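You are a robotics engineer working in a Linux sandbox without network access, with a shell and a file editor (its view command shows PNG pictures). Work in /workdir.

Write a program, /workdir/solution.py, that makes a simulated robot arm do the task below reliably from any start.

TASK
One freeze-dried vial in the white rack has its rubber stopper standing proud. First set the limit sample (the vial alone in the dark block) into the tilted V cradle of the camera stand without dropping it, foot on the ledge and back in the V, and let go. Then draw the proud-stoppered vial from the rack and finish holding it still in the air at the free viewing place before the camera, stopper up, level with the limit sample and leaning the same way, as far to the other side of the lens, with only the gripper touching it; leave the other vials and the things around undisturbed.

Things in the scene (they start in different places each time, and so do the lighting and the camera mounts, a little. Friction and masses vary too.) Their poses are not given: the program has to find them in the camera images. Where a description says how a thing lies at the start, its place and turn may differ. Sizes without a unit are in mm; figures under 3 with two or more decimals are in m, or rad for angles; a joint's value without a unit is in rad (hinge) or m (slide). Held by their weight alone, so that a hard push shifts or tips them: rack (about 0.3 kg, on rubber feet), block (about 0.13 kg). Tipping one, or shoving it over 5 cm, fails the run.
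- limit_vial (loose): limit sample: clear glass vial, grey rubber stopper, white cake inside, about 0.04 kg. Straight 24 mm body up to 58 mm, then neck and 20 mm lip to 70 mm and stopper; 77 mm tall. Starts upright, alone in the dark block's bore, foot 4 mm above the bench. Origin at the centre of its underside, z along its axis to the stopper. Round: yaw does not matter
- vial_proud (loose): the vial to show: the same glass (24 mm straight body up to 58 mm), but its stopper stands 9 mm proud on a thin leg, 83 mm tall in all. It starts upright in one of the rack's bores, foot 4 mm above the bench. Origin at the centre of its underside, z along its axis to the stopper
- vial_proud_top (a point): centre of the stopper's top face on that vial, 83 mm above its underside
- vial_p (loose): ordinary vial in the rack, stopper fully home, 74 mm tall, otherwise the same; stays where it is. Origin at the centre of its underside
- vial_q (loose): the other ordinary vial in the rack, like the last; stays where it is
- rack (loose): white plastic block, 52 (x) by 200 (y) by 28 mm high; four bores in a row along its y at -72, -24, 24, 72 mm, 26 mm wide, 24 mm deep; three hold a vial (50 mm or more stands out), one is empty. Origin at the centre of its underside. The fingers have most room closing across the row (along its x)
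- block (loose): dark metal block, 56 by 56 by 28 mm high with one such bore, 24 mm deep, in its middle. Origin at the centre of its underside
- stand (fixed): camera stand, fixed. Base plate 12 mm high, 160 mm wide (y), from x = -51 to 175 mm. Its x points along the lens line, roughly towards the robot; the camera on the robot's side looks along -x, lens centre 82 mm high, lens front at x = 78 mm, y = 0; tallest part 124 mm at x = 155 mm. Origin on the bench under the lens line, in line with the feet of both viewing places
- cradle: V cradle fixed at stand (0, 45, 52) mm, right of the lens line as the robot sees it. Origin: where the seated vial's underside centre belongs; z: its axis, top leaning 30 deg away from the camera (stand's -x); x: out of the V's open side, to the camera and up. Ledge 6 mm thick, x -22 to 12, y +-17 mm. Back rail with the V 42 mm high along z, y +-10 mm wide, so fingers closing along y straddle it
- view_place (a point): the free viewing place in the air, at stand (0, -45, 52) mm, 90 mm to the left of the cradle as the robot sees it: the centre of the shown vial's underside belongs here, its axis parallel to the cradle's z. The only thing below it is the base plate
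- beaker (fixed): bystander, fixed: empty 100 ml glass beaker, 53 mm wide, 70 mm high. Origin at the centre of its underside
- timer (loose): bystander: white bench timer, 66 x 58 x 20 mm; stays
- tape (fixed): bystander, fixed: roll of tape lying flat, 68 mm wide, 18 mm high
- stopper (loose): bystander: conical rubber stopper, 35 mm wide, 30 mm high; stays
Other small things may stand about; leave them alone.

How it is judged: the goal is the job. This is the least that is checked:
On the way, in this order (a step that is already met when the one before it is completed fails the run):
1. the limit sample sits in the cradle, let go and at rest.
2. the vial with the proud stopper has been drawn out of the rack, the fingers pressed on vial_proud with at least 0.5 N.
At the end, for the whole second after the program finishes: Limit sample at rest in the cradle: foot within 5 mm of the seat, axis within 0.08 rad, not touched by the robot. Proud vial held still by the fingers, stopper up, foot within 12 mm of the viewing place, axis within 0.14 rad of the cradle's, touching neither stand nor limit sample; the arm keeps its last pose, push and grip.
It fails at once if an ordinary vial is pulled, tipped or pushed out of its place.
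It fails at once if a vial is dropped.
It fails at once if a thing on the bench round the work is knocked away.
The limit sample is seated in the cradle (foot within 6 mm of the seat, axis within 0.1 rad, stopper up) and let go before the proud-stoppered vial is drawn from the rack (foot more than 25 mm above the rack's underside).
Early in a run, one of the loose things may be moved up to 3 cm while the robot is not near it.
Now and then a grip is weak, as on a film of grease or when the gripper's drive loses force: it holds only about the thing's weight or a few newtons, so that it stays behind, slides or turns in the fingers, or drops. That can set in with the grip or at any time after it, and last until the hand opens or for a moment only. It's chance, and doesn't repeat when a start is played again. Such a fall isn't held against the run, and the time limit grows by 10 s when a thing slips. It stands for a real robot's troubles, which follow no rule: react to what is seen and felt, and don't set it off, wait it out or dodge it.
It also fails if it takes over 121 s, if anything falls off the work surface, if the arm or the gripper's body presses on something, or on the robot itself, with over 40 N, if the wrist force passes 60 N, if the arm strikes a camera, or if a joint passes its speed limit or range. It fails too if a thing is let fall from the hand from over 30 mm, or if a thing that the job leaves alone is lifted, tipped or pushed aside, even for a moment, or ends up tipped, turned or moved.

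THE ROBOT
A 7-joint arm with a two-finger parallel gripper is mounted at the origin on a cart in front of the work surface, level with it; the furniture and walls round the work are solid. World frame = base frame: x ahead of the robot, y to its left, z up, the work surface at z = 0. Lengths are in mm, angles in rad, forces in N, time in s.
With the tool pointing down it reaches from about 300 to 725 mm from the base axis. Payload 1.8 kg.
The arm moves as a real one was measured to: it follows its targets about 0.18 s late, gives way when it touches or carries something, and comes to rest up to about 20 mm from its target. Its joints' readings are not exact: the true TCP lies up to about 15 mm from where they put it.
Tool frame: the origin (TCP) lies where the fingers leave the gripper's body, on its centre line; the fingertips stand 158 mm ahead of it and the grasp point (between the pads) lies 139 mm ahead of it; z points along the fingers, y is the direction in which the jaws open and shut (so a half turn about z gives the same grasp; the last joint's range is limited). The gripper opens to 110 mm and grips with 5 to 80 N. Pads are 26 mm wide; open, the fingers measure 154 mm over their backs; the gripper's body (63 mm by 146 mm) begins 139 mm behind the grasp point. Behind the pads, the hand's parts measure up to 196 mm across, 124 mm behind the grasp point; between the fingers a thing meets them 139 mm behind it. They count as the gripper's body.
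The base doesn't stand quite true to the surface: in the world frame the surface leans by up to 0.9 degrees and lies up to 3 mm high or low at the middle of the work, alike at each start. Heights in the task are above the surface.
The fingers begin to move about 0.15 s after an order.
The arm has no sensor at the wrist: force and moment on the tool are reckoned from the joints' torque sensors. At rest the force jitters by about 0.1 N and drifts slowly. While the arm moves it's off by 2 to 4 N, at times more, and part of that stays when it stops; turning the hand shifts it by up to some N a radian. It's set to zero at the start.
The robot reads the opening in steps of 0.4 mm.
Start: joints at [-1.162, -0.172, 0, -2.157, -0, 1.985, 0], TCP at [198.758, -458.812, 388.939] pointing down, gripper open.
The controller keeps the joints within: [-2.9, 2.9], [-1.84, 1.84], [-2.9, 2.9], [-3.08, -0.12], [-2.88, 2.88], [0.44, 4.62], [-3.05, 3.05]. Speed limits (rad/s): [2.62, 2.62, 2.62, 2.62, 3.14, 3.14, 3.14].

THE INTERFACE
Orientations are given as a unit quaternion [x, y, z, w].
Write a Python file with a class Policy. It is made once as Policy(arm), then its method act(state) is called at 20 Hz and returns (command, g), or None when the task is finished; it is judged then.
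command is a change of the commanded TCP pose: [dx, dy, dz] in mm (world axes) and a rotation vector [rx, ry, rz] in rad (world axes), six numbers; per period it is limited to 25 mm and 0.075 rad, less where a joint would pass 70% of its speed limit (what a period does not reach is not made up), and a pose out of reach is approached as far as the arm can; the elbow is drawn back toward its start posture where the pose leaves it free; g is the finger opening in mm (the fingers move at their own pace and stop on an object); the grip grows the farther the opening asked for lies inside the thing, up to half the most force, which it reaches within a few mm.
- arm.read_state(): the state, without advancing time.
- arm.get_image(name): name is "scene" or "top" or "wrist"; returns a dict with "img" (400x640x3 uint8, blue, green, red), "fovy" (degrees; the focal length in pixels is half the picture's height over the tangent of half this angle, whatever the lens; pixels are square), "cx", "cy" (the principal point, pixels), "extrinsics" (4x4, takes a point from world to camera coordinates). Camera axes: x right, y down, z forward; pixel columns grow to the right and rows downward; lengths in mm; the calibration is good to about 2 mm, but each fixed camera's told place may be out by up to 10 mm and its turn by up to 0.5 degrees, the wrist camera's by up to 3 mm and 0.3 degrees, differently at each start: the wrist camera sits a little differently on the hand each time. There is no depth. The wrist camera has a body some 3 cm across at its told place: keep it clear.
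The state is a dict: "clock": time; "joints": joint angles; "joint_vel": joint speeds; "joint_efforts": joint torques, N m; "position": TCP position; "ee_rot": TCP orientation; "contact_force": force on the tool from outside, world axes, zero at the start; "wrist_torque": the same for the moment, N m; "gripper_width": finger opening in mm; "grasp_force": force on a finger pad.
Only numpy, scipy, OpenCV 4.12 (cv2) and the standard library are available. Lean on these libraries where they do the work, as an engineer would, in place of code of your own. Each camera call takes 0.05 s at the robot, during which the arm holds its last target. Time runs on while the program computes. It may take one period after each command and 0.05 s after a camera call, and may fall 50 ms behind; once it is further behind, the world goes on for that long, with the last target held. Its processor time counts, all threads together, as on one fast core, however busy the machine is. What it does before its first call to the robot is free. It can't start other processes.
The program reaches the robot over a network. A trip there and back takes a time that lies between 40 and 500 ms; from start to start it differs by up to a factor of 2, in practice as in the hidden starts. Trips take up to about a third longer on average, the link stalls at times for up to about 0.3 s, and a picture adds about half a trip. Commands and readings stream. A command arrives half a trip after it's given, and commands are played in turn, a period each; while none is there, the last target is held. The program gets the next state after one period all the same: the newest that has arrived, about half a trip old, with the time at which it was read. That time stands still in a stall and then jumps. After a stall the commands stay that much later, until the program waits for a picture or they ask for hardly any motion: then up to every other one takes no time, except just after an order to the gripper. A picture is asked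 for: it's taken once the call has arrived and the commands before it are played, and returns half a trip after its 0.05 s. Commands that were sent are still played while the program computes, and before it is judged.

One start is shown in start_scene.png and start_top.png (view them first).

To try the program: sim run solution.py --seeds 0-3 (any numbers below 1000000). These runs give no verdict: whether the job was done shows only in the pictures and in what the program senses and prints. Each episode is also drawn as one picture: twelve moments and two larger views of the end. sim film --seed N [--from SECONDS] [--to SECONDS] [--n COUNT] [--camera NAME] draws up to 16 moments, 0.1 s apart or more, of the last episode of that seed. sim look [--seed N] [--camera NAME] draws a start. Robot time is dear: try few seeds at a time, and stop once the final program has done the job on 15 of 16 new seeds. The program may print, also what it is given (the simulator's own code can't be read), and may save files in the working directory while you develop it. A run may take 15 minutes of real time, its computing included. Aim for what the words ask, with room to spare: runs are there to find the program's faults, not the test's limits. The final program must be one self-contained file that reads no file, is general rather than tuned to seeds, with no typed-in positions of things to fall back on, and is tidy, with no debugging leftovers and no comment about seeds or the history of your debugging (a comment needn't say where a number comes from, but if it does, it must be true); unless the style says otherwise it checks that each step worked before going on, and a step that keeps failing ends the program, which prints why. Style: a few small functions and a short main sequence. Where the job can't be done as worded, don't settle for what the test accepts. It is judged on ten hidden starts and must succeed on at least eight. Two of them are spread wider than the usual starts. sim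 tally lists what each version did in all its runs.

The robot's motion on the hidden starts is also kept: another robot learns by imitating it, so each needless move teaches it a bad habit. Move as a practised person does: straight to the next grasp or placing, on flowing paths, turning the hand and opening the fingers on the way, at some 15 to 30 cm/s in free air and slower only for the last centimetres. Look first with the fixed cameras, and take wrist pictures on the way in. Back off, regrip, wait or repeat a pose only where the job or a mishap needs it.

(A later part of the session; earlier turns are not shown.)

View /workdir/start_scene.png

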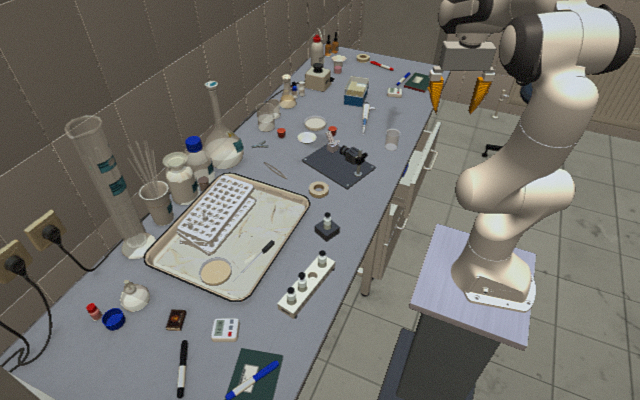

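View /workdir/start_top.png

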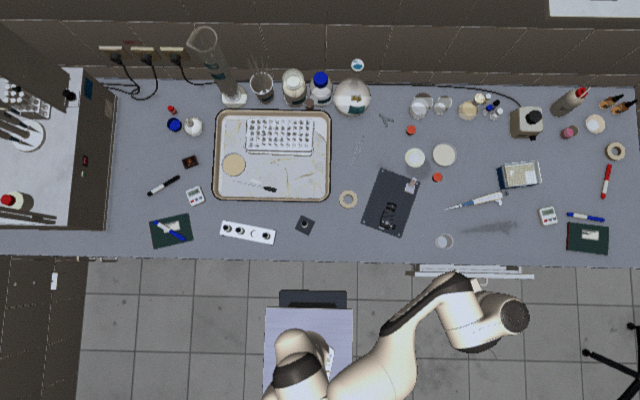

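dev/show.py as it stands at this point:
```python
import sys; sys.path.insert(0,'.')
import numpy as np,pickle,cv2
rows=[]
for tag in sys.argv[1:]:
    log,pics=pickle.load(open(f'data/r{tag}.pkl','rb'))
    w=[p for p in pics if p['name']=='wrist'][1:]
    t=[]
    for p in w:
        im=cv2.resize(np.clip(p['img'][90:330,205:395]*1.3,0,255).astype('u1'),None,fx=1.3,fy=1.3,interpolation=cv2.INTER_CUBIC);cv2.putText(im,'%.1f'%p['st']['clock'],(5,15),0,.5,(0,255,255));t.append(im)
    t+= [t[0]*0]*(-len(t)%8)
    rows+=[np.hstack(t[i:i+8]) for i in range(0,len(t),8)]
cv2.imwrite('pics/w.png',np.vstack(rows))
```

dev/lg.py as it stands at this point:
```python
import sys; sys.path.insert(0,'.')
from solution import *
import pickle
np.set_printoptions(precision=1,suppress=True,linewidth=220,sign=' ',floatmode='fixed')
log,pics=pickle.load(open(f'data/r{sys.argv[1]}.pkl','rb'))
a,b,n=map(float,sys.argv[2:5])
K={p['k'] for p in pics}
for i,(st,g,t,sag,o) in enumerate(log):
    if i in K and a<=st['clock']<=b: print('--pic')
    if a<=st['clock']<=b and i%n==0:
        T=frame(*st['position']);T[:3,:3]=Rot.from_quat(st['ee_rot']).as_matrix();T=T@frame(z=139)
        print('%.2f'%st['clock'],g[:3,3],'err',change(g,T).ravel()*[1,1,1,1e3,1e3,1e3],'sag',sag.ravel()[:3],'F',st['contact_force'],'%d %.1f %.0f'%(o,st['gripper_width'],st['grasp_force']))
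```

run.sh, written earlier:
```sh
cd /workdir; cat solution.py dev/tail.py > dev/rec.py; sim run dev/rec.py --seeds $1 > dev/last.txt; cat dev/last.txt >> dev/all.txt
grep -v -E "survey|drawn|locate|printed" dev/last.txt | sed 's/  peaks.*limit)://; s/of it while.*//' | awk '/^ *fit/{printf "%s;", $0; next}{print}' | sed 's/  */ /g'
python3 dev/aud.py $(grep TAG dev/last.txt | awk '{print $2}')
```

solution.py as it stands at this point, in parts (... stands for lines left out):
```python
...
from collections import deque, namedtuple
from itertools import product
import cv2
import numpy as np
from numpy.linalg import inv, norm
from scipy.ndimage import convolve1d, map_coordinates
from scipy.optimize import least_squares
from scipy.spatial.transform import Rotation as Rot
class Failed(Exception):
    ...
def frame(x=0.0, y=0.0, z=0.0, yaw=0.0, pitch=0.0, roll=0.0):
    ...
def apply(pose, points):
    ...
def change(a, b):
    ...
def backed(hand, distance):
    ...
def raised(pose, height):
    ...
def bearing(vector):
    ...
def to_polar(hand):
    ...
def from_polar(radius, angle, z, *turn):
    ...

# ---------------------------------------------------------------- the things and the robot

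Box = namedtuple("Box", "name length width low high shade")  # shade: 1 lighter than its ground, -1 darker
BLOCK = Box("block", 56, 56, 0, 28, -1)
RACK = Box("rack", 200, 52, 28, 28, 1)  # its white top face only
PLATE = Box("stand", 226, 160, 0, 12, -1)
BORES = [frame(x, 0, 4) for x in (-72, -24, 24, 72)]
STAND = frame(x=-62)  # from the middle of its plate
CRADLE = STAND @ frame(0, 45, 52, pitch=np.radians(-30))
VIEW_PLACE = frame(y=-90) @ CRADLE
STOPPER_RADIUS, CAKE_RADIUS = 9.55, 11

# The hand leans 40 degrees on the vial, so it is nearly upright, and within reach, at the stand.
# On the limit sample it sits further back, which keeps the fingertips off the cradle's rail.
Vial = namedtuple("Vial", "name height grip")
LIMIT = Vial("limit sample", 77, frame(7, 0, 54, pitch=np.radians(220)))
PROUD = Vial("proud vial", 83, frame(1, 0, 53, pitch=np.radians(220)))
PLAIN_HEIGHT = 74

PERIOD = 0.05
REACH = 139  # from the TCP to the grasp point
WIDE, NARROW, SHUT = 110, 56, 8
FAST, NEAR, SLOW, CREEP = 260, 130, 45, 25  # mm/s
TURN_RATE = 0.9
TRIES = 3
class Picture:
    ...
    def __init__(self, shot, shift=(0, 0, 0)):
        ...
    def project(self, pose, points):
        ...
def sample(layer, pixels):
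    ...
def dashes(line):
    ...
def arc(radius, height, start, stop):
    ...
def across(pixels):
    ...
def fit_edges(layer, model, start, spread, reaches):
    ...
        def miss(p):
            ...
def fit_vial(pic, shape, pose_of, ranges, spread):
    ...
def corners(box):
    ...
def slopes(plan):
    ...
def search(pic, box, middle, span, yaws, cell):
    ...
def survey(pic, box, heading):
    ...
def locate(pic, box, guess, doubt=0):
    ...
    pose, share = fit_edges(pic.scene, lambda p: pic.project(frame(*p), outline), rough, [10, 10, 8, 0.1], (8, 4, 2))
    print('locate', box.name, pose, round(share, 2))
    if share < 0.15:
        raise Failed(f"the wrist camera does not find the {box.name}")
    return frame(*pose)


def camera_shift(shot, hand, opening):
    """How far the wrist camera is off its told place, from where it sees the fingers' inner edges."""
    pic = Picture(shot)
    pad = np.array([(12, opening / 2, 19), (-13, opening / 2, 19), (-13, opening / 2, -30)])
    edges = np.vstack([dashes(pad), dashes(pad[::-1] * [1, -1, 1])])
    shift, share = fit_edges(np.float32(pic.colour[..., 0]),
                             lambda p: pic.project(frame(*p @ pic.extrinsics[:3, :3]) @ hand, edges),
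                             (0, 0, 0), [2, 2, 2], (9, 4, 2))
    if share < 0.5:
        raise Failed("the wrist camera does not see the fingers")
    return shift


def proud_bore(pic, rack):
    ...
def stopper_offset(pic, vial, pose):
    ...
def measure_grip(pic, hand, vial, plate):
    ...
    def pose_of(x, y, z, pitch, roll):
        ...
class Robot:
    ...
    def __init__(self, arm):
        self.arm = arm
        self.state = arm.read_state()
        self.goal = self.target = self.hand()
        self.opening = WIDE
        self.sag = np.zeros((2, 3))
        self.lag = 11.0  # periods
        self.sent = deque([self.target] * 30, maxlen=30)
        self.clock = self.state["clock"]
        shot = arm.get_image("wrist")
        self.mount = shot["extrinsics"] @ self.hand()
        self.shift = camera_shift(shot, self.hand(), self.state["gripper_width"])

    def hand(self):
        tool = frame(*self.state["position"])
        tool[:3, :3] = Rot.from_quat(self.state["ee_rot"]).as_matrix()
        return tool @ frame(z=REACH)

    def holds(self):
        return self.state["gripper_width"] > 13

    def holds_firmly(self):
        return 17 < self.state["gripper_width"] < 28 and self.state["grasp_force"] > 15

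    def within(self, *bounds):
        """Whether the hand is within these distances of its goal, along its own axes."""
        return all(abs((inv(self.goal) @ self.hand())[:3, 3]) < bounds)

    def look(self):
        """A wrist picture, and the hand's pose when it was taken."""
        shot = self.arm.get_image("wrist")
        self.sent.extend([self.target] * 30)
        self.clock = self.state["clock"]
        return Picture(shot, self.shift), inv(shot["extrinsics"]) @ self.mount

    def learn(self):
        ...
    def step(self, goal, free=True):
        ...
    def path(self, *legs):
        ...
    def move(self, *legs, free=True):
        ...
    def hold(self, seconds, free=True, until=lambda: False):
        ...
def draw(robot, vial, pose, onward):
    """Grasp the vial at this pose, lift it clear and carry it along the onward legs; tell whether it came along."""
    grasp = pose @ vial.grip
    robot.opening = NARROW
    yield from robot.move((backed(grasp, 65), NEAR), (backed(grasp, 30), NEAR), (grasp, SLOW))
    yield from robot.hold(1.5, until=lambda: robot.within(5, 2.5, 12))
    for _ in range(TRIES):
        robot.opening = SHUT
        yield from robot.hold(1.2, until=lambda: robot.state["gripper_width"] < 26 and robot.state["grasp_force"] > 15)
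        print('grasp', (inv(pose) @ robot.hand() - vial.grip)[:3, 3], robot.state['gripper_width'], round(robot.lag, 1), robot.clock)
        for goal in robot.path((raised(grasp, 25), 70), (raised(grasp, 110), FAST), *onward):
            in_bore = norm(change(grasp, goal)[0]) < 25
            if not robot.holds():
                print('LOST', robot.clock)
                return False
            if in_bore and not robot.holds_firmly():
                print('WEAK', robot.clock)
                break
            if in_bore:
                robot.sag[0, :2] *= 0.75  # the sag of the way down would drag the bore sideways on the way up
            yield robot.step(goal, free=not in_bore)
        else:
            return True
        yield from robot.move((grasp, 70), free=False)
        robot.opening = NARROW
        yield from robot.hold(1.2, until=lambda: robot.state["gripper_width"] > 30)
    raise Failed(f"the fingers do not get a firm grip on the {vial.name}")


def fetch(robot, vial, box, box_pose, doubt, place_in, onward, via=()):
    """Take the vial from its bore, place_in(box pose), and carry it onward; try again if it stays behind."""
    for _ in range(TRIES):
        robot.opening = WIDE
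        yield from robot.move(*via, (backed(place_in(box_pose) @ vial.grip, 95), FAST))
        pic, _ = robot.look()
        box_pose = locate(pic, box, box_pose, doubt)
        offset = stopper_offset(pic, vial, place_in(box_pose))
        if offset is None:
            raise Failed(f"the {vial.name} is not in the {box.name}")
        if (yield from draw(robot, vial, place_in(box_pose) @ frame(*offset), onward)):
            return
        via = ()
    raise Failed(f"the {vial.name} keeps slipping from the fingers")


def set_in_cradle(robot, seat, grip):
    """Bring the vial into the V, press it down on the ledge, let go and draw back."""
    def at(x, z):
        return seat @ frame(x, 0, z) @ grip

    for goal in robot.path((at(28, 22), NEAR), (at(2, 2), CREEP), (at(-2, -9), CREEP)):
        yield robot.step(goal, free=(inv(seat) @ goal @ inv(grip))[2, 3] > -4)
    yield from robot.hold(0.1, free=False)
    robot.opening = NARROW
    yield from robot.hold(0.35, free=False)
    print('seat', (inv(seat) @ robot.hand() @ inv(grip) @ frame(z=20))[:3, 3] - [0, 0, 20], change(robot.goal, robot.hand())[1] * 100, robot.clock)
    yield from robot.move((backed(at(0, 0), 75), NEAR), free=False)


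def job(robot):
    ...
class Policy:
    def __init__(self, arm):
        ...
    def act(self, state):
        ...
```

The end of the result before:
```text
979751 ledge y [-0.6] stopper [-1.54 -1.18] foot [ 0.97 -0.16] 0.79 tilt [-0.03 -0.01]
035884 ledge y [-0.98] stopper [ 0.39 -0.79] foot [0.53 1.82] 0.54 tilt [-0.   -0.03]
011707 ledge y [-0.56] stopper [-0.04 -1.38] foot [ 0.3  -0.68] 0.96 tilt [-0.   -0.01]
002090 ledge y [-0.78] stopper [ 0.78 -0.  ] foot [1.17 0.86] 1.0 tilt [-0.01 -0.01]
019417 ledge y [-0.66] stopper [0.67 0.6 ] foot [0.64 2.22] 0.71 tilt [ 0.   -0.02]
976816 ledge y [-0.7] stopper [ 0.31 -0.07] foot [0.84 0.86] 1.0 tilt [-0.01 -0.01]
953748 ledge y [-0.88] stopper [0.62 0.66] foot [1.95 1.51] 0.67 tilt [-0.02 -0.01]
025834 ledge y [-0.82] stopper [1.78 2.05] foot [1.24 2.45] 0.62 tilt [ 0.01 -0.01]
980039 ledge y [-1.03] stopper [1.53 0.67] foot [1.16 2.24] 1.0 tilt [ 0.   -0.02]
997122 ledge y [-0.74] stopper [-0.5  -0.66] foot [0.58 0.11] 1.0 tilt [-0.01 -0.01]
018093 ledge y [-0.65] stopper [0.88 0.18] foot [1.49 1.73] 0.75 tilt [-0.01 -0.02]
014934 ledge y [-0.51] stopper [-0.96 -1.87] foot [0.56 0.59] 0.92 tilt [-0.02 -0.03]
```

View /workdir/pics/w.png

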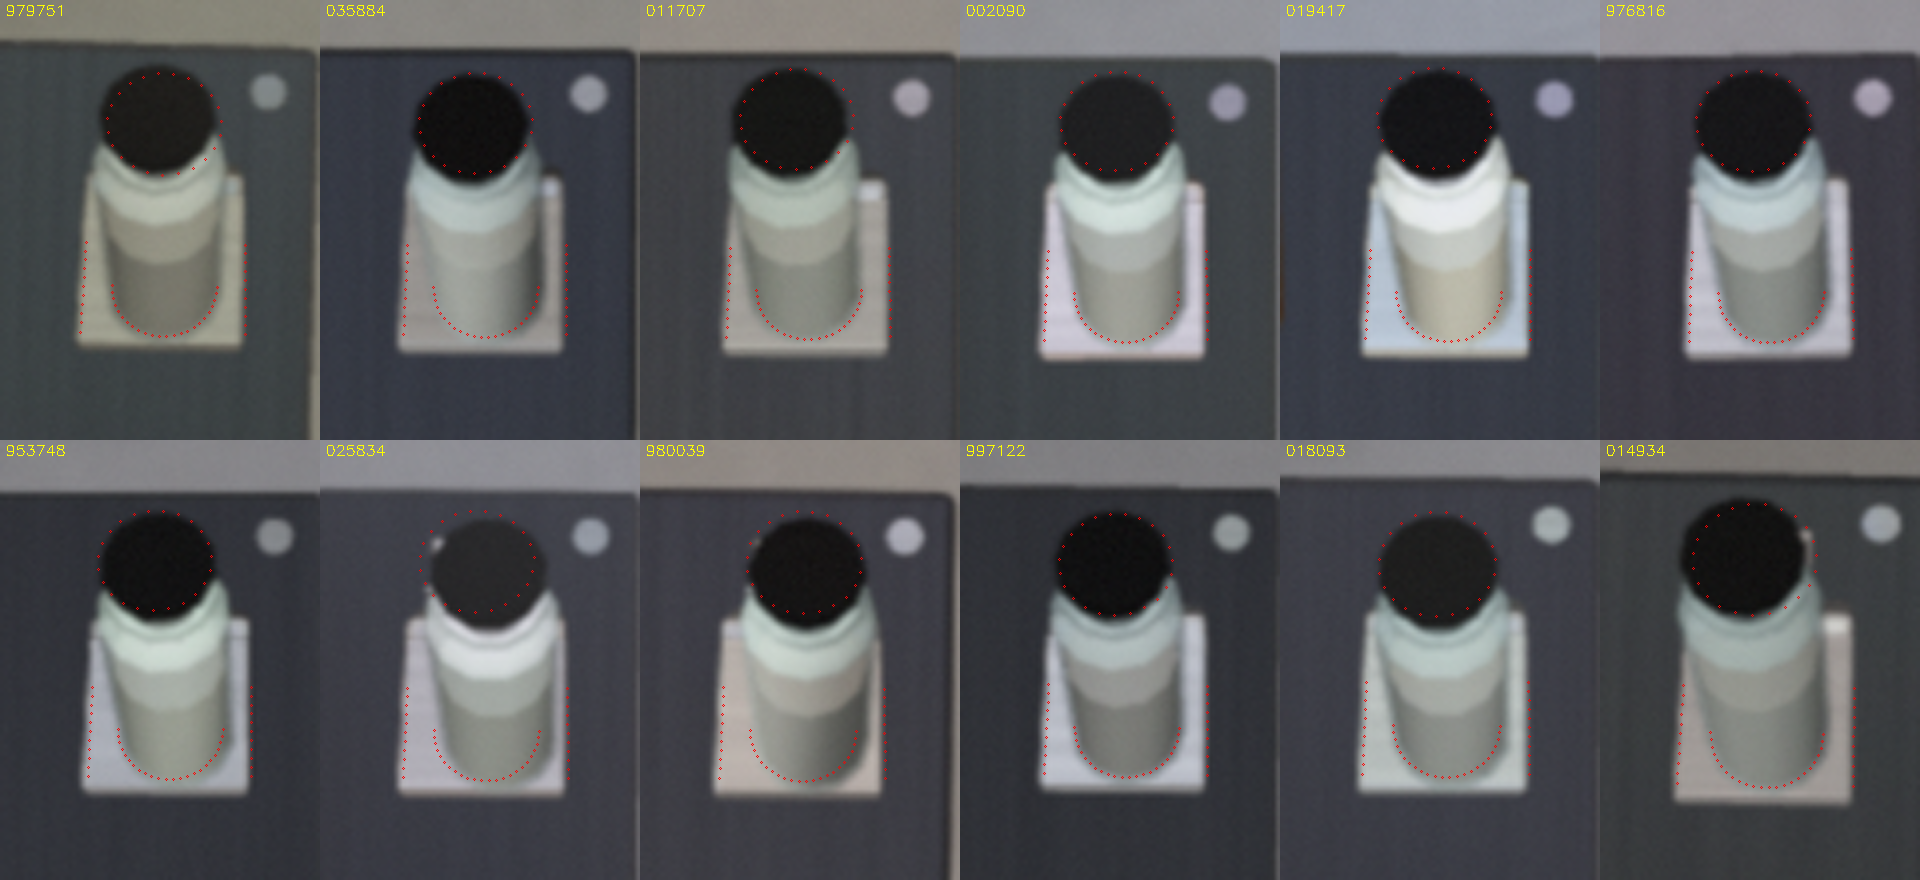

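```bash
cd /workdir; cat > dev/seat2.py <<'E'
import sys,io,contextlib; sys.path.insert(0,'.')
from solution import *
import pickle
np.set_printoptions(precision=2,suppress=True,linewidth=200,sign=' ',floatmode='fixed')
led=np.vstack([dashes(np.array(l,float)) for l in([(12,-17,0),(-14,-17,0)],[(-14,17,0),(12,17,0)])])
for tag in sys.argv[1:]:
  with contextlib.redirect_stdout(io.StringIO()):
    log,pics=pickle.load(open(f'data/r{tag}.pkl','rb'));w=[p for p in pics if p['name']=='wrist'];top=Picture([p for p in pics if p['name']=='top'][0])
    class A:
        def read_state(s): return w[0]['st']
        def get_image(s,n): return w[0]
    r=Robot(A());plate=survey(top,PLATE,np.pi);o=[];ref=None
    for k in(2,3):
        pic=Picture(w[k],r.shift);plate=locate(pic,PLATE,plate,48)
        if ref is None: ref=plate@CRADLE
        hull = cv2.convexHull(np.float32(pic.project(plate, corners(PLATE))), returnPoints=False)[::-1, 0]
        ol=dashes(corners(PLATE)[[*hull,hull[0]]])
        l,_=fit_edges(pic.grey,lambda p:pic.project(plate@CRADLE@frame(0,p[0]),led),[0],[3],(3,2))
        p,s=fit_edges(pic.scene,lambda p:pic.project(plate@frame(*p),np.vstack([ol,apply(CRADLE,led)])),np.zeros(6),[5,5,5,.1,.03,.03],(3,2))
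        o+=[(inv(ref)@plate@CRADLE@frame(0,l[0]))[:3,3],(inv(ref)@plate@frame(*p)@CRADLE)[:3,3],p[4:]*100,'|']
  print(tag,*o)
E
python3 dev/seat2.py 979751 035884 011707 002090 019417 976816 953748 025834 980039 997122 018093
```

```text
979751 [ 0.00 -0.19 -0.00] [ 1.24 -0.25  0.48] [ 1.23  0.52] | [ 0.29  0.13 -0.64] [ 0.90  0.13  0.27] [ 0.16  1.19] |
035884 [ 0.00 -0.66  0.00] [ 2.08 -0.69 -0.13] [ 3.72  1.31] | [ 0.51 -0.80 -0.79] [ 1.76 -0.84  0.70] [ 0.68  2.07] |
011707 [ 0.00 -0.29  0.00] [ 0.99 -0.31  0.36] [ 1.02  0.64] | [-0.14 -0.08 -0.89] [ 0.41 -0.07 -0.06] [ 0.12  1.00] |
002090 [-0.00 -0.48  0.00] [ 1.21 -0.49  0.10] [ 1.68  0.91] | [-0.32 -0.24 -0.91] [ 0.47 -0.20  0.34] [ 0.09  1.49] |
019417 [ 0.00 -0.20 -0.00] [ 1.38 -0.12 -0.76] [ 3.18  0.21] | [-0.00 -0.64 -0.80] [ 0.54 -0.58  0.48] [-0.48  1.21] |
976816 [-0.00 -0.42  0.00] [ 0.92 -0.46  0.48] [ 0.85  0.86] | [ 0.18 -0.34 -0.79] [ 0.75 -0.25  0.55] [-0.45  1.24] |
953748 [ 0.00 -0.20  0.00] [ 1.04 -0.27  0.66] [ 0.95  0.65] | [ 0.45 -0.61 -0.57] [ 1.39 -0.54  1.31] [-0.39  1.81] |
025834 [-0.00 -0.37  0.00] [ 1.55 -0.45  0.43] [ 1.91  0.82] | [ 0.88 -1.10 -0.37] [ 1.79 -1.08  0.99] [ 0.26  1.67] |
980039 [-0.00 -0.67  0.00] [ 1.51 -0.72  0.83] [ 1.32  1.40] | [ 1.07 -1.66  0.13] [ 1.91 -1.67  1.80] [-0.26  1.98] |
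997122 [ 0.00 -0.38  0.00] [-0.35 -0.40  0.24] [-0.67  0.69] | [-0.35  0.07 -1.32] [ 0.76  0.08 -0.89] [ 1.51  1.48] |
018093 [ 0.00 -0.22 -0.00] [ 2.03 -0.33  0.75] [ 2.45  0.74] | [ 0.69 -0.17 -0.65] [ 1.56 -0.18  0.23] [ 0.66  1.32] |
```

```bash
cd /workdir; python3 - <<'E'
import re
s=open('solution.py').read()
def rep(a,b):
    global s
    assert s.count(a)==1,(a,s.count(a)); s=s.replace(a,b)
s=re.sub(r"\n *print\('[^\n]*","",s)
rep('''VIEW_PLACE = frame(y=-90) @ CRADLE
''','''VIEW_PLACE = frame(y=-90) @ CRADLE
REGRIP_PLACE = STAND @ frame(5, -45, 12, yaw=np.radians(-45))  # upright on the plate, the hand clear of the camera
''')
a=s.index("Vial = namedtuple");b=s.index("PLAIN_HEIGHT = 74")
s=s[:a]+'''# Its check place is on the way in to the stand, where the wrist camera sees both the vial and the plate.
Vial = namedtuple("Vial", "name height grip check_place")
LIMIT = Vial("limit sample", 77, frame(7, 0, 54, pitch=np.radians(220)), CRADLE @ frame(75, 0, 55))
PROUD = Vial("proud vial", 83, frame(1, 0, 53, pitch=np.radians(220)), raised(VIEW_PLACE, 30))
'''+s[b:]
rep('''def camera_shift(''','''def locate_seat(pic, plate):
    """The cradle's pose: from the plate's, set right sideways by the edges of the ledge."""
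    side = np.array([(12, -17, 0), (-14, -17, 0)])
    edges = np.vstack([dashes(side), dashes(side[::-1] * [1, -1, 1])])
    shift, _ = fit_edges(pic.scene, lambda p: pic.project(plate @ CRADLE @ frame(0, *p), edges), [0], [2], (3, 2))
    return plate @ CRADLE @ frame(0, *shift)


def camera_shift(''')
rep('''        self.clock = self.state["clock"]
        return Picture(''','''        self.state = self.arm.read_state()
        self.clock = self.state["clock"]
        return Picture(''')
rep('''    def holds(self):
        return self.state["gripper_width"] > 13

    def holds_firmly(self):
        return 17 < self.state["gripper_width"] < 28 and self.state["grasp_force"] > 15
''','''    def is_empty(self):
        return self.state["gripper_width"] < 13

    def holds_firmly(self):
        """Whether the fingers press on a vial's body, which squeezes into the pads."""
        return 17.5 < self.state["gripper_width"] < 26 and self.state["grasp_force"] > 15
''')
rep('''until=lambda: robot.state["gripper_width"] < 26 and robot.state["grasp_force"] > 15)''','''until=robot.holds_firmly)''')
rep("if not robot.holds():","if robot.is_empty():")
a=s.index("def set_in_cradle");b=s.index("class Policy")
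s=s[:a]+'''def set_down(robot, *legs):
    """Follow the legs, the last of which presses the vial on to its support, and let go."""
    for goal in robot.path(*legs):
        yield robot.step(goal, free=goal[2, 3] > legs[-1][0][2, 3] + 3)
    yield from robot.hold(0.1, free=False)
    robot.opening = NARROW
    yield from robot.hold(0.35, free=False)


def inspect(robot, vial, plate, doubt=0):
    """Look at the stand and the held vial; if the grip is weak or has shifted, stand the vial on the plate and regrip.

    Returns the picture, the poses of the plate and the hand, and the real grip."""
    for _ in range(TRIES):
        pic, hand = robot.look()
        plate = locate(pic, PLATE, plate, doubt)
        grip = measure_grip(pic, hand, vial, plate)
        if grip is None or robot.is_empty():
            raise Failed(f"the {vial.name} has fallen from the fingers")
        slid, turned = norm(change(vial.grip, grip), axis=1)
        if robot.holds_firmly() and slid < 14 and turned < 0.15:
            return pic, plate, hand, grip
        upright = plate @ REGRIP_PLACE @ grip
        yield from set_down(robot, (raised(upright, 25), NEAR), (raised(upright, -5), CREEP))
        yield from fetch(robot, vial, PLATE, plate, 0, lambda pose: pose @ REGRIP_PLACE,
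                         [(plate @ vial.check_place @ vial.grip, NEAR)])
    raise Failed(f"the {vial.name} keeps shifting in the fingers")


def fetch_limit_sample(robot, block, plate):
    """The hand comes from the stand's side, over its camera: leaning outwards it would be too near the robot's base."""
    def in_block(pose):
        return frame(*pose[:3, 3], bearing(block[:, 3]) - np.radians(105)) @ frame(z=FOOT)

    high = frame(z=50, yaw=-0.25) @ backed(in_block(block) @ LIMIT.grip, VIEW_GAP)
    yield from fetch(robot, LIMIT, BLOCK, block, DOUBT, in_block,
                     [(plate @ LIMIT.check_place @ LIMIT.grip, FAST)], via=[(high, FAST)])


def seat_limit_sample(robot, plate):
    """Creep into the V, press down on the ledge, let go and check from above; returns the plate's exact pose."""
    for _ in range(TRIES):
        pic, plate, _, grip = yield from inspect(robot, LIMIT, plate, DOUBT)
        seat = locate_seat(pic, plate)
        near, touching, pressed = (seat @ frame(x, 0, z) @ grip for x, z in ((28, 22), (2, 2), (-2, -9)))
        yield from set_down(robot, (near, NEAR), (touching, CREEP), (pressed, CREEP))
        yield from robot.move((backed(seat @ grip, 75), NEAR), free=False)
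        pic, _ = robot.look()
        plate = locate(pic, PLATE, plate)
        seat = locate_seat(pic, plate)
        offset = stopper_offset(pic, LIMIT, seat)
        if offset is None:
            raise Failed("the limit sample is not in the cradle after letting go")
        if norm(offset) < 3.3:
            return plate
        onward = [(plate @ LIMIT.check_place @ LIMIT.grip, NEAR)]
        if not (yield from draw(robot, LIMIT, seat @ frame(*offset), onward)):
            raise Failed("the limit sample sits askew and slipped when taken up again")
    raise Failed("the limit sample does not sit straight in the cradle")


def fetch_proud_vial(robot, rack, plate):
    """Look along the row on the way in, then take the tallest vial with the fingers across the row."""
    robot.opening = WIDE
    yield from robot.move((backed(rack @ frame(48, 0, FOOT) @ PROUD.grip, 150), FAST))
    pic, _ = robot.look()
    rack = locate(pic, RACK, rack, DOUBT)
    bore = proud_bore(pic, rack)
    check = plate @ PROUD.check_place @ PROUD.grip
    yield from fetch(robot, PROUD, RACK, rack, 0, lambda pose: pose @ bore,
                     [(frame(z=45, yaw=0.12) @ check, FAST), (check, NEAR)])


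def show_proud_vial(robot, plate):
    """Bring the vial to the viewing place, until a picture shows it there."""
    for _ in range(2 * TRIES):
        _, plate, hand, grip = yield from inspect(robot, PROUD, plate)
        off = inv(plate @ VIEW_PLACE) @ hand @ inv(grip)
        if norm(off[:3, 3]) < 6 and off[2, 2] > np.cos(0.07):
            return
        yield from robot.move((plate @ VIEW_PLACE @ grip, SLOW))
        yield from robot.hold(2.5, until=lambda: robot.within(2.5, 2.5, 2.5))
    raise Failed("the proud vial does not come to rest at the viewing place")


def job(robot):
    top = Picture(robot.arm.get_image("top"))
    block, rack, plate = survey(top, BLOCK, 0), survey(top, RACK, -np.pi / 2), survey(top, PLATE, np.pi)
    yield from fetch_limit_sample(robot, block, plate)
    plate = yield from seat_limit_sample(robot, plate)
    yield from fetch_proud_vial(robot, rack, plate)
    yield from show_proud_vial(robot, plate)


'''+s[b:]
rep("BORES = [frame(x, 0, 4)","FOOT = 4  # height of a vial's foot in its bore\nBORES = [frame(x, 0, FOOT)")
rep("@ vial.grip, 95), FAST)","@ vial.grip, VIEW_GAP), FAST)")
rep("TRIES = 3\n","VIEW_GAP = 95  # how far short of a grasp the last picture is taken\nDOUBT = 56  # how far a thing may be from where the top camera saw it\nTRIES = 3\n")
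open('solution.py','w').write(s)

t=open('dev/tail.py').read()
t+='''

def _wrap(name, show):
    f = globals()[name]
    def g(*a, **k):
        r = f(*a, **k); show(r, *a); return r
    globals()[name] = g
_wrap('locate', lambda r, pic, box, *a: print('locate', box.name, r[:3, 3], round(bearing(r[:, 0]), 2)))
_wrap('survey', lambda r, pic, box, *a: print('survey', box.name, r[:3, 3], round(bearing(r[:, 0]), 2)))
_wrap('fit_vial', lambda r, *a: print('  fit', None if r is None else (r * [1, 1, 1, 100, 100][:len(r)]).round(1)))
def _m(r, pic, hand, vial, plate):
    if r is not None and vial is PROUD:
        off = inv(plate @ VIEW_PLACE) @ hand @ inv(r); print('final', off[:3, 3], round(np.arccos(off[2, 2]), 3))
_wrap('measure_grip', _m)
_draw, _set = draw, set_down
def draw(robot, vial, pose, onward):
    last = None
    g = _draw(robot, vial, pose, onward)
    while True:
        try: c = next(g)
        except StopIteration as e:
            if not e.value: print('LOST', robot.clock)
            return e.value
        if last == SHUT and c[1] != SHUT: print('REGRIP', robot.clock)
        last = c[1]; yield c
def set_down(robot, *legs):
    yield from _set(robot, *legs)
    print('down', (inv(legs[-2][0] @ inv(LIMIT.grip)) @ robot.hand() @ inv(LIMIT.grip) @ frame(z=20))[:3, 3] - [0, 0, 20], round(robot.clock, 1))
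'''
open('dev/tail.py','w').write(t)
E
sed -i 's/^python3 dev\/aud/python3 dev\/aud/' dev/run.sh; bash dev/run.sh 8,10,14,15 || true
```

```text
seed 8: ran (32.42 s, 0.52 s 
 {'wrist_N': 8.89, 'joint_speed': 0.46}
 fit [0. 0.7]; fit [-2.5 -0.1 0.4 -0.9 -1.1]; down [ 1.01 -0.09 0.29] 14.2
 fit [1. 1.2]; fit [ 0.2 72.6]; fit [ 0.1 82.2]; fit None; fit [ 0.3 73.5]; fit [0.3 0.2]; fit [-2.1 0. 1.7 -0. 1.1]; final [16.04 0.6 22.24] 0.022
 fit [-1.6 0.1 2.7 0.2 1.1]; final [-0.48 2.68 1.89] 0.008
 TAG 006894
seed 10: ran (34.54 s, 0.58 s 
 {'wrist_N': 5.74, 'joint_speed': 0.37}
 fit [0.1 0.7]; fit [-2.3 -0.3 -0.4 -1.1 -1. ]; down [ 0.26 1.41 -1.02] 15.6
 fit [1.2 2. ]; fit [ 0.1 72.9]; fit [ 0.2 82.4]; fit None; fit [ 0.2 73.4]; fit [0.4 0.3]; fit [-1.9 -0.2 -0.3 -0.6 0.2]; final [16.79 -0.7 21.91] 0.012
 fit [-2. -0.2 -0.5 -0.7 0.1]; final [-0.75 -0.62 1.63] 0.007
 TAG 010056
seed 14: ran (40.32 s, 0.67 s 
 {'wrist_N': 9.15, 'joint_speed': 0.43}
 fit [-0.3 0.7]; fit [ 2.4 0.2 7.6 0.9 -0.2]; down [ 0.3 -0.66 1.01] 16.6
 fit [-0.7 -0.7]; fit [ 0.4 72.9]; fit [ 0.9 82.5]; fit None; fit [ 0.5 73.8]; fit [-0.1 0.5]; fit [-3.4 0.2 -0.5 1.1 0.4]; final [13.75 2.67 16.24] 0.026
 fit [-3.4 0.1 -0.6 1.2 0.1]; final [-0.39 -2.81 6.25] 0.016
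 fit [-3.4 0.1 -0.3 1.3 0.3]; final [-0.92 -0.17 1.43] 0.005
 TAG 008750
seed 15: ran (34.74 s, 0.78 s 
 {'wrist_N': 5.31, 'joint_speed': 0.35}
 fit [-0.1 0.9]; fit [ 2.4 0.4 6.7 -0.5 0.8]; down [ 1.91 -0.53 2.76] 16.0
 fit [-0.4 0.3]; fit [-0.3 69.8]; fit [ 1.2 79.5]; fit None; fit [ 0.5 71.2]; fit [ 0.3 -0. ]; fit [-1.1 0. -0.2 -0.6 -0.3]; final [19.66 0.52 20.86] 0.007
 fit [-1. -0. 0.2 -0.2 -0.5]; final [-0.43 1.35 0.21] 0.004
 TAG 994894
4 run
006894 block moved [2.9 0.4 0.4] (0.7) rack moved [ 1.9  0.1 -0.5] (1.0)  |  7.5:w21/f40 24.0:w21/f40
010056 block moved [4.  0.7 0.5] (1.0) rack moved [ 1.2  0.2 -0.4] (1.0)  |  8.4:w21/f40 25.5:w21/f40
008750 block moved [ 2.6 -2.9 -0.1] (1.0) rack moved [ 0.8  0.5 -0.1] (1.0)  |  9.2:w21/f40 27.8:w21/f40
994894 block moved [ 2.7 -0.6  0.2] (1.0) rack moved [ 2.5 -0.3 -0.4] (1.0)  |  8.8:w21/f40 25.6:w21/f40
```

```bash
cd /workdir; python3 dev/show.py 008750 994894 010056; grep -E "seed|locate|survey" dev/last.txt | tail -28; python3 dev/lg.py 008750 6.3 9.5 2;  python3 dev/lg.py 010056 12.3 15.8 2
```

View /workdir/pics/w.png

```text
    locate stand [ 476.21 -330.28   -4.69] 2.76
seed 14: ran (40.32 s, 0.67 s of it while the program computed)
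    survey block [440. -32.   0.] -1.05
    survey rack [420. 184.   0.] -1.31
    survey stand [ 476. -320.    0.] 2.53
    locate block [438.59 -51.69  -4.65] -1.04
    locate stand [ 478.12 -344.75   -5.72] 2.5
    locate stand [ 477.31 -344.73   -7.03] 2.5
    locate rack [422.89 162.46  -2.21] -1.29
    locate rack [424.18 163.63  -1.36] -1.29
    locate stand [ 478.96 -343.66   -4.51] 2.5
    locate stand [ 478.56 -343.41   -4.77] 2.5
    locate stand [ 478.72 -343.42   -4.98] 2.5
seed 15: ran (34.74 s, 0.78 s of it while the program computed)
    survey block [432.  88.   0.] -0.96
    survey rack [416. 316.   0.] -1.75
    survey stand [ 480. -332.    0.] 2.79
    locate block [431.    73.75  -4.93] -0.95
    locate stand [ 478.53 -353.62   -7.02] 2.8
    locate stand [ 478.   -352.64   -6.57] 2.8
    locate rack [418.58 298.78   5.62] -1.72
    locate rack [420.69 301.94   2.63] -1.72
    locate stand [ 479.67 -351.95   -4.61] 2.8
    locate stand [ 480.28 -351.14   -4.08] 2.81
seed 8 drawn, picture: /workdir/pics/film_25_8.png
seed 10 drawn, picture: /workdir/pics/film_25_10.png
seed 14 drawn, picture: /workdir/pics/film_25_14.png
seed 15 drawn, picture: /workdir/pics/film_25_15.png
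6.38 [422.9 -95.1 106.1] err [-11.5   6.3  24.1  12.0  11.8  52.9] sag [-5.7  5.0 -0.8] F [ 1.8  0.6  1.0] 56 110.0 0
6.51 [425.7 -90.5  95.2] err [-14.3   1.7  35.0  12.0  11.8  52.9] sag [-6.1  5.6 -0.8] F [ 1.8  0.6  0.9] 56 110.0 0
6.61 [428.3 -83.8  85.5] err [-16.9  -5.0  44.7  12.0  11.8  53.0] sag [-6.4  5.9 -0.8] F [ 1.8  0.7  1.0] 56 110.0 0
6.71 [430.3 -77.8  77.9] err [-18.9 -11.1  52.3  12.0  11.8  52.9] sag [-6.6  6.1 -0.8] F [ 1.8  0.9  0.9] 56 110.0 0
6.78 [431.7 -73.6  72.7] err [-19.8 -15.6  57.7  12.2  10.6  50.2] sag [-6.9  6.5 -0.8] F [ 1.4  1.6  0.7] 56 98.3 0
6.83 [432.8 -70.7  69.0] err [-19.7 -19.7  61.5  11.4   8.2  45.0] sag [-7.2  7.0 -0.6] F [ 1.2  0.2 -0.5] 56 77.9 0
6.93 [433.7 -68.0  65.5] err [-18.7 -24.7  64.9   9.7   4.4  35.5] sag [-7.3  7.6  0.1] F [-0.2  0.9 -0.0] 56 58.6 0
7.10 [434.7 -65.2  62.1] err [-13.2 -31.4  63.0   4.7  -7.4  16.5] sag [-6.5  7.7  1.1] F [-1.2  1.0  0.3] 56 55.9 0
7.22 [435.6 -62.5  58.7] err [ -9.4 -33.6  55.7   2.5 -12.4   7.5] sag [-5.5  7.6  2.2] F [ 1.3  0.4  1.6] 56 55.9 0
7.32 [436.4 -60.2  55.7] err [ -6.9 -31.8  46.5   2.6 -12.2   3.9] sag [-4.6  6.8  3.3] F [ 1.4  1.7  0.1] 56 55.9 0
7.33 [436.8 -58.8  54.0] err [ -7.1 -32.7  47.3   2.6 -12.0   3.8] sag [-4.4  5.9  4.5] F [ 1.4  1.9 -0.0] 56 55.9 0
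7.42 [437.0 -58.3  53.4] err [ -4.8 -26.7  36.1   3.8  -8.8   3.7] sag [-4.3  3.7  6.3] F [ 0.1  2.3 -1.8] 56 55.9 0
7.58 [437.0 -58.3  53.3] err [ -2.0 -17.9  22.7   4.8  -4.0   2.9] sag [-4.7  2.5  6.9] F [ 0.7  2.4 -1.0] 56 55.9 0
7.67 [437.0 -58.3  53.3] err [ -0.5 -15.1  18.2   4.3  -3.7  -0.2] sag [-4.7  2.1  7.1] F [-0.0  1.1 -1.7] 56 55.9 0
7.78 [437.0 -58.3  53.3] err [  0.9 -13.0  15.0   3.1  -4.8  -3.8] sag [-4.3  1.8  7.4] F [ 0.3  1.0 -0.9] 56 55.9 0
7.92 [437.0 -58.3  53.3] err [  1.7 -10.1  11.1   2.3  -4.9  -5.8] sag [-3.7  1.5  7.9] F [ 0.3  1.0  1.3] 56 55.9 0
8.02 [437.0 -58.3  53.3] err [ 1.7 -7.6  7.7  2.4 -3.7 -5.6] sag [-3.3  1.3  8.3] F [ 1.4  1.9  0.4] 56 55.9 0
8.07 [437.0 -58.3  53.3] err [ 1.6 -5.9  5.6  2.5 -2.6 -4.9] sag [-3.0  0.8  9.0] F [ 1.6  2.3  0.1] 56 55.9 0
8.18 [437.0 -58.3  53.3] err [ 1.6 -3.1  1.9  2.7 -0.6 -3.8] sag [-3.0  0.4  9.1] F [ 1.4  2.6  0.7] 56 55.9 0
8.30 [437.0 -58.3  53.3] err [ 1.8  0.2 -2.1  2.6  1.3 -3.2] sag [-3.0  0.9  7.8] F [ 0.1  2.6  0.2] 8 55.9 0
8.39 [437.0 -58.3  53.3] err [ 2.0  1.9 -3.9  2.0  1.8 -3.2] sag [-2.9  1.9  6.3] F [-1.0  2.0  1.3] 8 55.9 0
8.49 [437.0 -58.3  53.3] err [ 2.1  2.8 -4.7  1.4  1.6 -3.4] sag [-2.5  2.8  5.1] F [-0.8  2.6  1.6] 8 55.9 0
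8.58 [437.0 -58.3  53.3] err [ 2.0  2.9 -4.9  1.3  1.4 -3.4] sag [-2.2  3.3  4.5] F [-0.5  2.5  1.3] 8 55.9 0
8.68 [437.0 -58.3  53.3] err [ 1.9  2.7 -4.9  1.8  1.0 -3.7] sag [-1.8  3.5  4.2] F [-0.7  2.4  1.7] 8 55.9 0
8.77 [437.0 -58.3  53.3] err [ 1.8  2.7 -4.9  2.1  0.7 -3.7] sag [-1.6  3.5  4.2] F [-0.5  2.4  1.7] 8 55.9 0
8.87 [437.0 -58.3  53.3] err [ 1.6  3.0 -5.0  2.7  0.7 -3.3] sag [-1.5  3.4  4.1] F [-0.9  2.7  1.5] 8 55.9 0
8.92 [437.0 -58.3  53.3] err [ 1.5  3.2 -5.1  2.8  0.8 -3.1] sag [-1.5  3.6  3.8] F [-0.9  2.9  0.8] 8 55.9 0
8.97 [437.0 -58.3  53.3] err [ 1.5  3.4 -5.1  2.8  0.8 -2.8] sag [-1.4  4.2  2.8] F [-0.6  2.7  0.7] 8 55.9 0
9.07 [437.0 -58.3  53.3] err [ 1.6  3.6 -5.1  3.1  0.6 -2.6] sag [-1.3  5.0  1.8] F [-0.4  2.6  0.9] 8 36.3 0
9.28 [437.0 -58.3  53.7] err [ 1.5  2.5 -5.4  3.5 -0.1 -5.0] sag [-0.7  2.8  1.8] F [-0.1  2.3  0.9] 8 21.2 40
9.33 [437.0 -58.3  55.9] err [ 1.5  2.1 -7.5  3.5 -0.4 -5.7] sag [-0.4  1.6  1.8] F [-0.8  2.6  0.6] 8 21.2 40
9.43 [437.0 -58.3  60.7] err [  1.5   1.8 -12.3   3.8  -0.6  -6.4] sag [-0.2  0.9  1.8] F [-0.6  2.6  0.3] 8 21.2 40
12.55 [ 499.6 -370.1  186.8] err [ -0.3   0.4  -3.5 -20.2 -39.8   7.1] sag [ 1.7  1.0 -0.5] F [ 0.4 -3.3 -0.0] 8 20.8 40
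12.66 [ 500.9 -371.9  183.4] err [ -1.5   2.1   0.0 -19.5 -39.5   8.5] sag [ 1.7  1.1 -1.7] F [ 0.4 -3.4 -0.1] 8 20.8 40
12.77 [ 503.9 -375.7  175.9] err [ -4.5   5.9   7.7 -18.0 -38.6  12.0] sag [ 1.7  1.1 -2.4] F [ 0.5 -3.4  0.1] 8 20.8 40
12.84 [ 507.9 -381.0  165.6] err [ -8.5  11.2  18.0 -16.0 -37.2  17.1] sag [ 1.7  1.1 -2.8] F [ 0.5 -3.5  0.1] 8 20.8 40
12.93 [ 512.2 -386.6  154.6] err [-12.8  16.8  28.9 -13.9 -35.8  22.4] sag [ 1.8  1.1 -3.1] F [ 0.5 -3.4  0.2] 8 20.8 40
12.96 [ 516.3 -392.0  144.1] err [-16.9  22.3  39.5 -11.8 -34.5  27.5] sag [ 1.8  1.1 -3.2] F [ 0.6 -3.4  0.2] 8 20.8 40
13.14 [ 519.6 -396.3  135.5] err [-21.5  27.2  48.2  -6.1 -26.0  29.9] sag [ 1.4  1.3 -3.3] F [-0.0 -1.4  0.7] 8 20.8 40
13.24 [ 521.6 -398.5  130.1] err [-23.7  29.0  53.6  -1.5 -17.7  28.7] sag [ 1.0  1.4 -3.3] F [-0.0 -2.0  1.6] 8 20.8 40
13.32 [ 522.8 -399.3  127.2] err [-23.2  28.0  55.1  -0.4 -14.2  26.2] sag [ 1.0  1.3 -3.5] F [-0.5 -2.0 -1.1] 8 20.8 40
13.43 [ 523.7 -399.7  124.8] err [-22.0  26.4  53.0   2.1  -9.7  23.8] sag [ 1.0  1.3 -3.6] F [ 0.0 -1.3 -1.2] 8 20.8 40
13.56 [ 524.6 -400.0  122.5] err [-20.9  24.7  46.7   8.0  -0.2  19.3] sag [ 0.8  1.7 -3.8] F [-0.2 -1.2  1.9] 8 20.8 40
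13.66 [ 525.4 -400.4  120.2] err [-19.7  23.0  39.4  14.6   9.5  15.2] sag [ 0.4  2.4 -4.3] F [-1.2 -1.9  0.3] 8 20.8 40
13.76 [ 526.3 -400.7  117.9] err [-17.1  19.7  31.1  16.8  13.9  11.1] sag [-0.0  3.4 -4.8] F [-0.1 -2.2  0.4] 8 20.8 40
13.83 [ 527.2 -401.1  115.6] err [-15.0  16.6  25.7  16.3  14.5   8.6] sag [-0.5  4.6 -5.2] F [ 0.7 -2.7  0.5] 8 20.8 40
13.93 [ 528.1 -401.4  113.3] err [-12.9  13.3  19.9  15.2  14.8   6.7] sag [-1.2  6.1 -5.5] F [ 0.6 -2.1 -0.4] 8 20.8 40
14.02 [ 529.0 -401.8  111.0] err [-12.1  11.5  16.5  15.5  16.3   5.7] sag [-2.1  7.4 -5.5] F [ 0.4 -2.0 -0.6] 8 20.8 40
14.15 [ 529.9 -402.1  108.6] err [-11.3  10.4  15.3  16.7  18.1   5.4] sag [-2.7  8.0 -5.7] F [ 0.1 -1.4 -0.8] 8 20.8 40
14.26 [ 530.8 -402.5  106.3] err [-11.0   9.8  17.0  15.8  17.7   5.0] sag [-2.9  8.2 -5.3] F [-0.4 -0.7 -1.1] 8 20.8 40
14.33 [ 531.6 -402.8  104.0] err [-11.0   9.2  19.1  14.4  16.4   4.5] sag [-3.1  8.2 -4.5] F [-1.4  0.3 -1.1] 8 20.8 40
14.43 [ 532.2 -403.1  101.7] err [-10.4   8.2  20.6  11.9  14.4   3.8] sag [-3.2  8.2 -3.6] F [-1.9 -0.8 -1.4] 8 20.8 40
14.55 [ 532.3 -403.1   99.3] err [-9.0  6.7 21.3  8.7 11.7  2.5] sag [-3.3  8.2 -2.9] F [-1.1 -1.8 -0.8] 8 20.8 40
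14.65 [ 532.0 -403.0   96.8] err [-7.2  5.0 21.6  5.8  8.9  1.4] sag [-3.4  8.3 -2.5] F [-1.0 -0.7 -0.9] 8 20.8 40
14.76 [ 531.6 -402.8   94.4] err [-5.2  3.0 21.4  2.7  5.9  0.5] sag [-3.4  8.3 -2.3] F [-1.6 -0.2 -0.7] 8 20.8 40
14.86 [ 531.3 -402.7   92.1] err [-3.6  1.6 21.1  0.6  4.0 -0.1] sag [-3.5  8.4 -2.2] F [-0.1 -1.0 -1.8] 8 20.8 40
14.96 [ 531.0 -402.6   90.5] err [-2.4  0.5 20.0 -0.6  3.2 -0.4] sag [-3.5  8.4 -2.2] F [-1.0 -0.6 -1.1] 8 20.8 40
15.06 [ 530.9 -402.5   89.7] err [-1.6 -0.2 17.7 -1.2  3.1 -0.7] sag [-3.5  8.4 -2.2] F [-0.5 -0.8 -1.9] 8 20.8 40
15.14 [ 530.9 -402.5   89.6] err [-1.1 -0.7 15.2 -1.5  3.2 -0.9] sag [-3.5  8.4 -2.2] F [ 0.0 -1.8 -1.5] 8 20.8 40
15.23 [ 530.9 -402.5   89.6] err [-0.8 -0.9 12.3 -1.6  3.6 -1.0] sag [-3.5  8.4 -2.2] F [-0.5 -1.3 -0.9] 8 20.8 40
15.36 [ 530.9 -402.5   89.6] err [ 0.8 -1.7 10.8 -4.0  1.0 -0.8] sag [-3.5  8.4 -2.2] F [-2.5 -0.1  4.1] 56 20.8 40
15.44 [ 530.9 -402.5   89.6] err [ 0.7 -1.7 10.8 -3.9  0.9 -1.1] sag [-3.5  8.4 -2.2] F [-2.6  0.4  4.0] 56 20.8 40
15.54 [ 530.9 -402.5   89.6] err [ 0.7 -1.7 10.8 -3.7  0.7 -1.2] sag [-3.5  8.4 -2.2] F [-2.6  0.3  4.1] 56 20.8 40
15.59 [ 530.8 -402.5   89.8] err [ 0.7 -1.7 10.7 -3.6  0.7 -1.2] sag [-3.5  8.4 -2.2] F [-2.7  0.3  4.3] 56 20.8 40
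15.77 [ 530.6 -402.4   91.7] err [ 0.9 -1.8  8.7 -3.2  0.5 -1.4] sag [-3.5  8.4 -2.2] F [-2.5  0.2  4.3] 56 20.8 40
```

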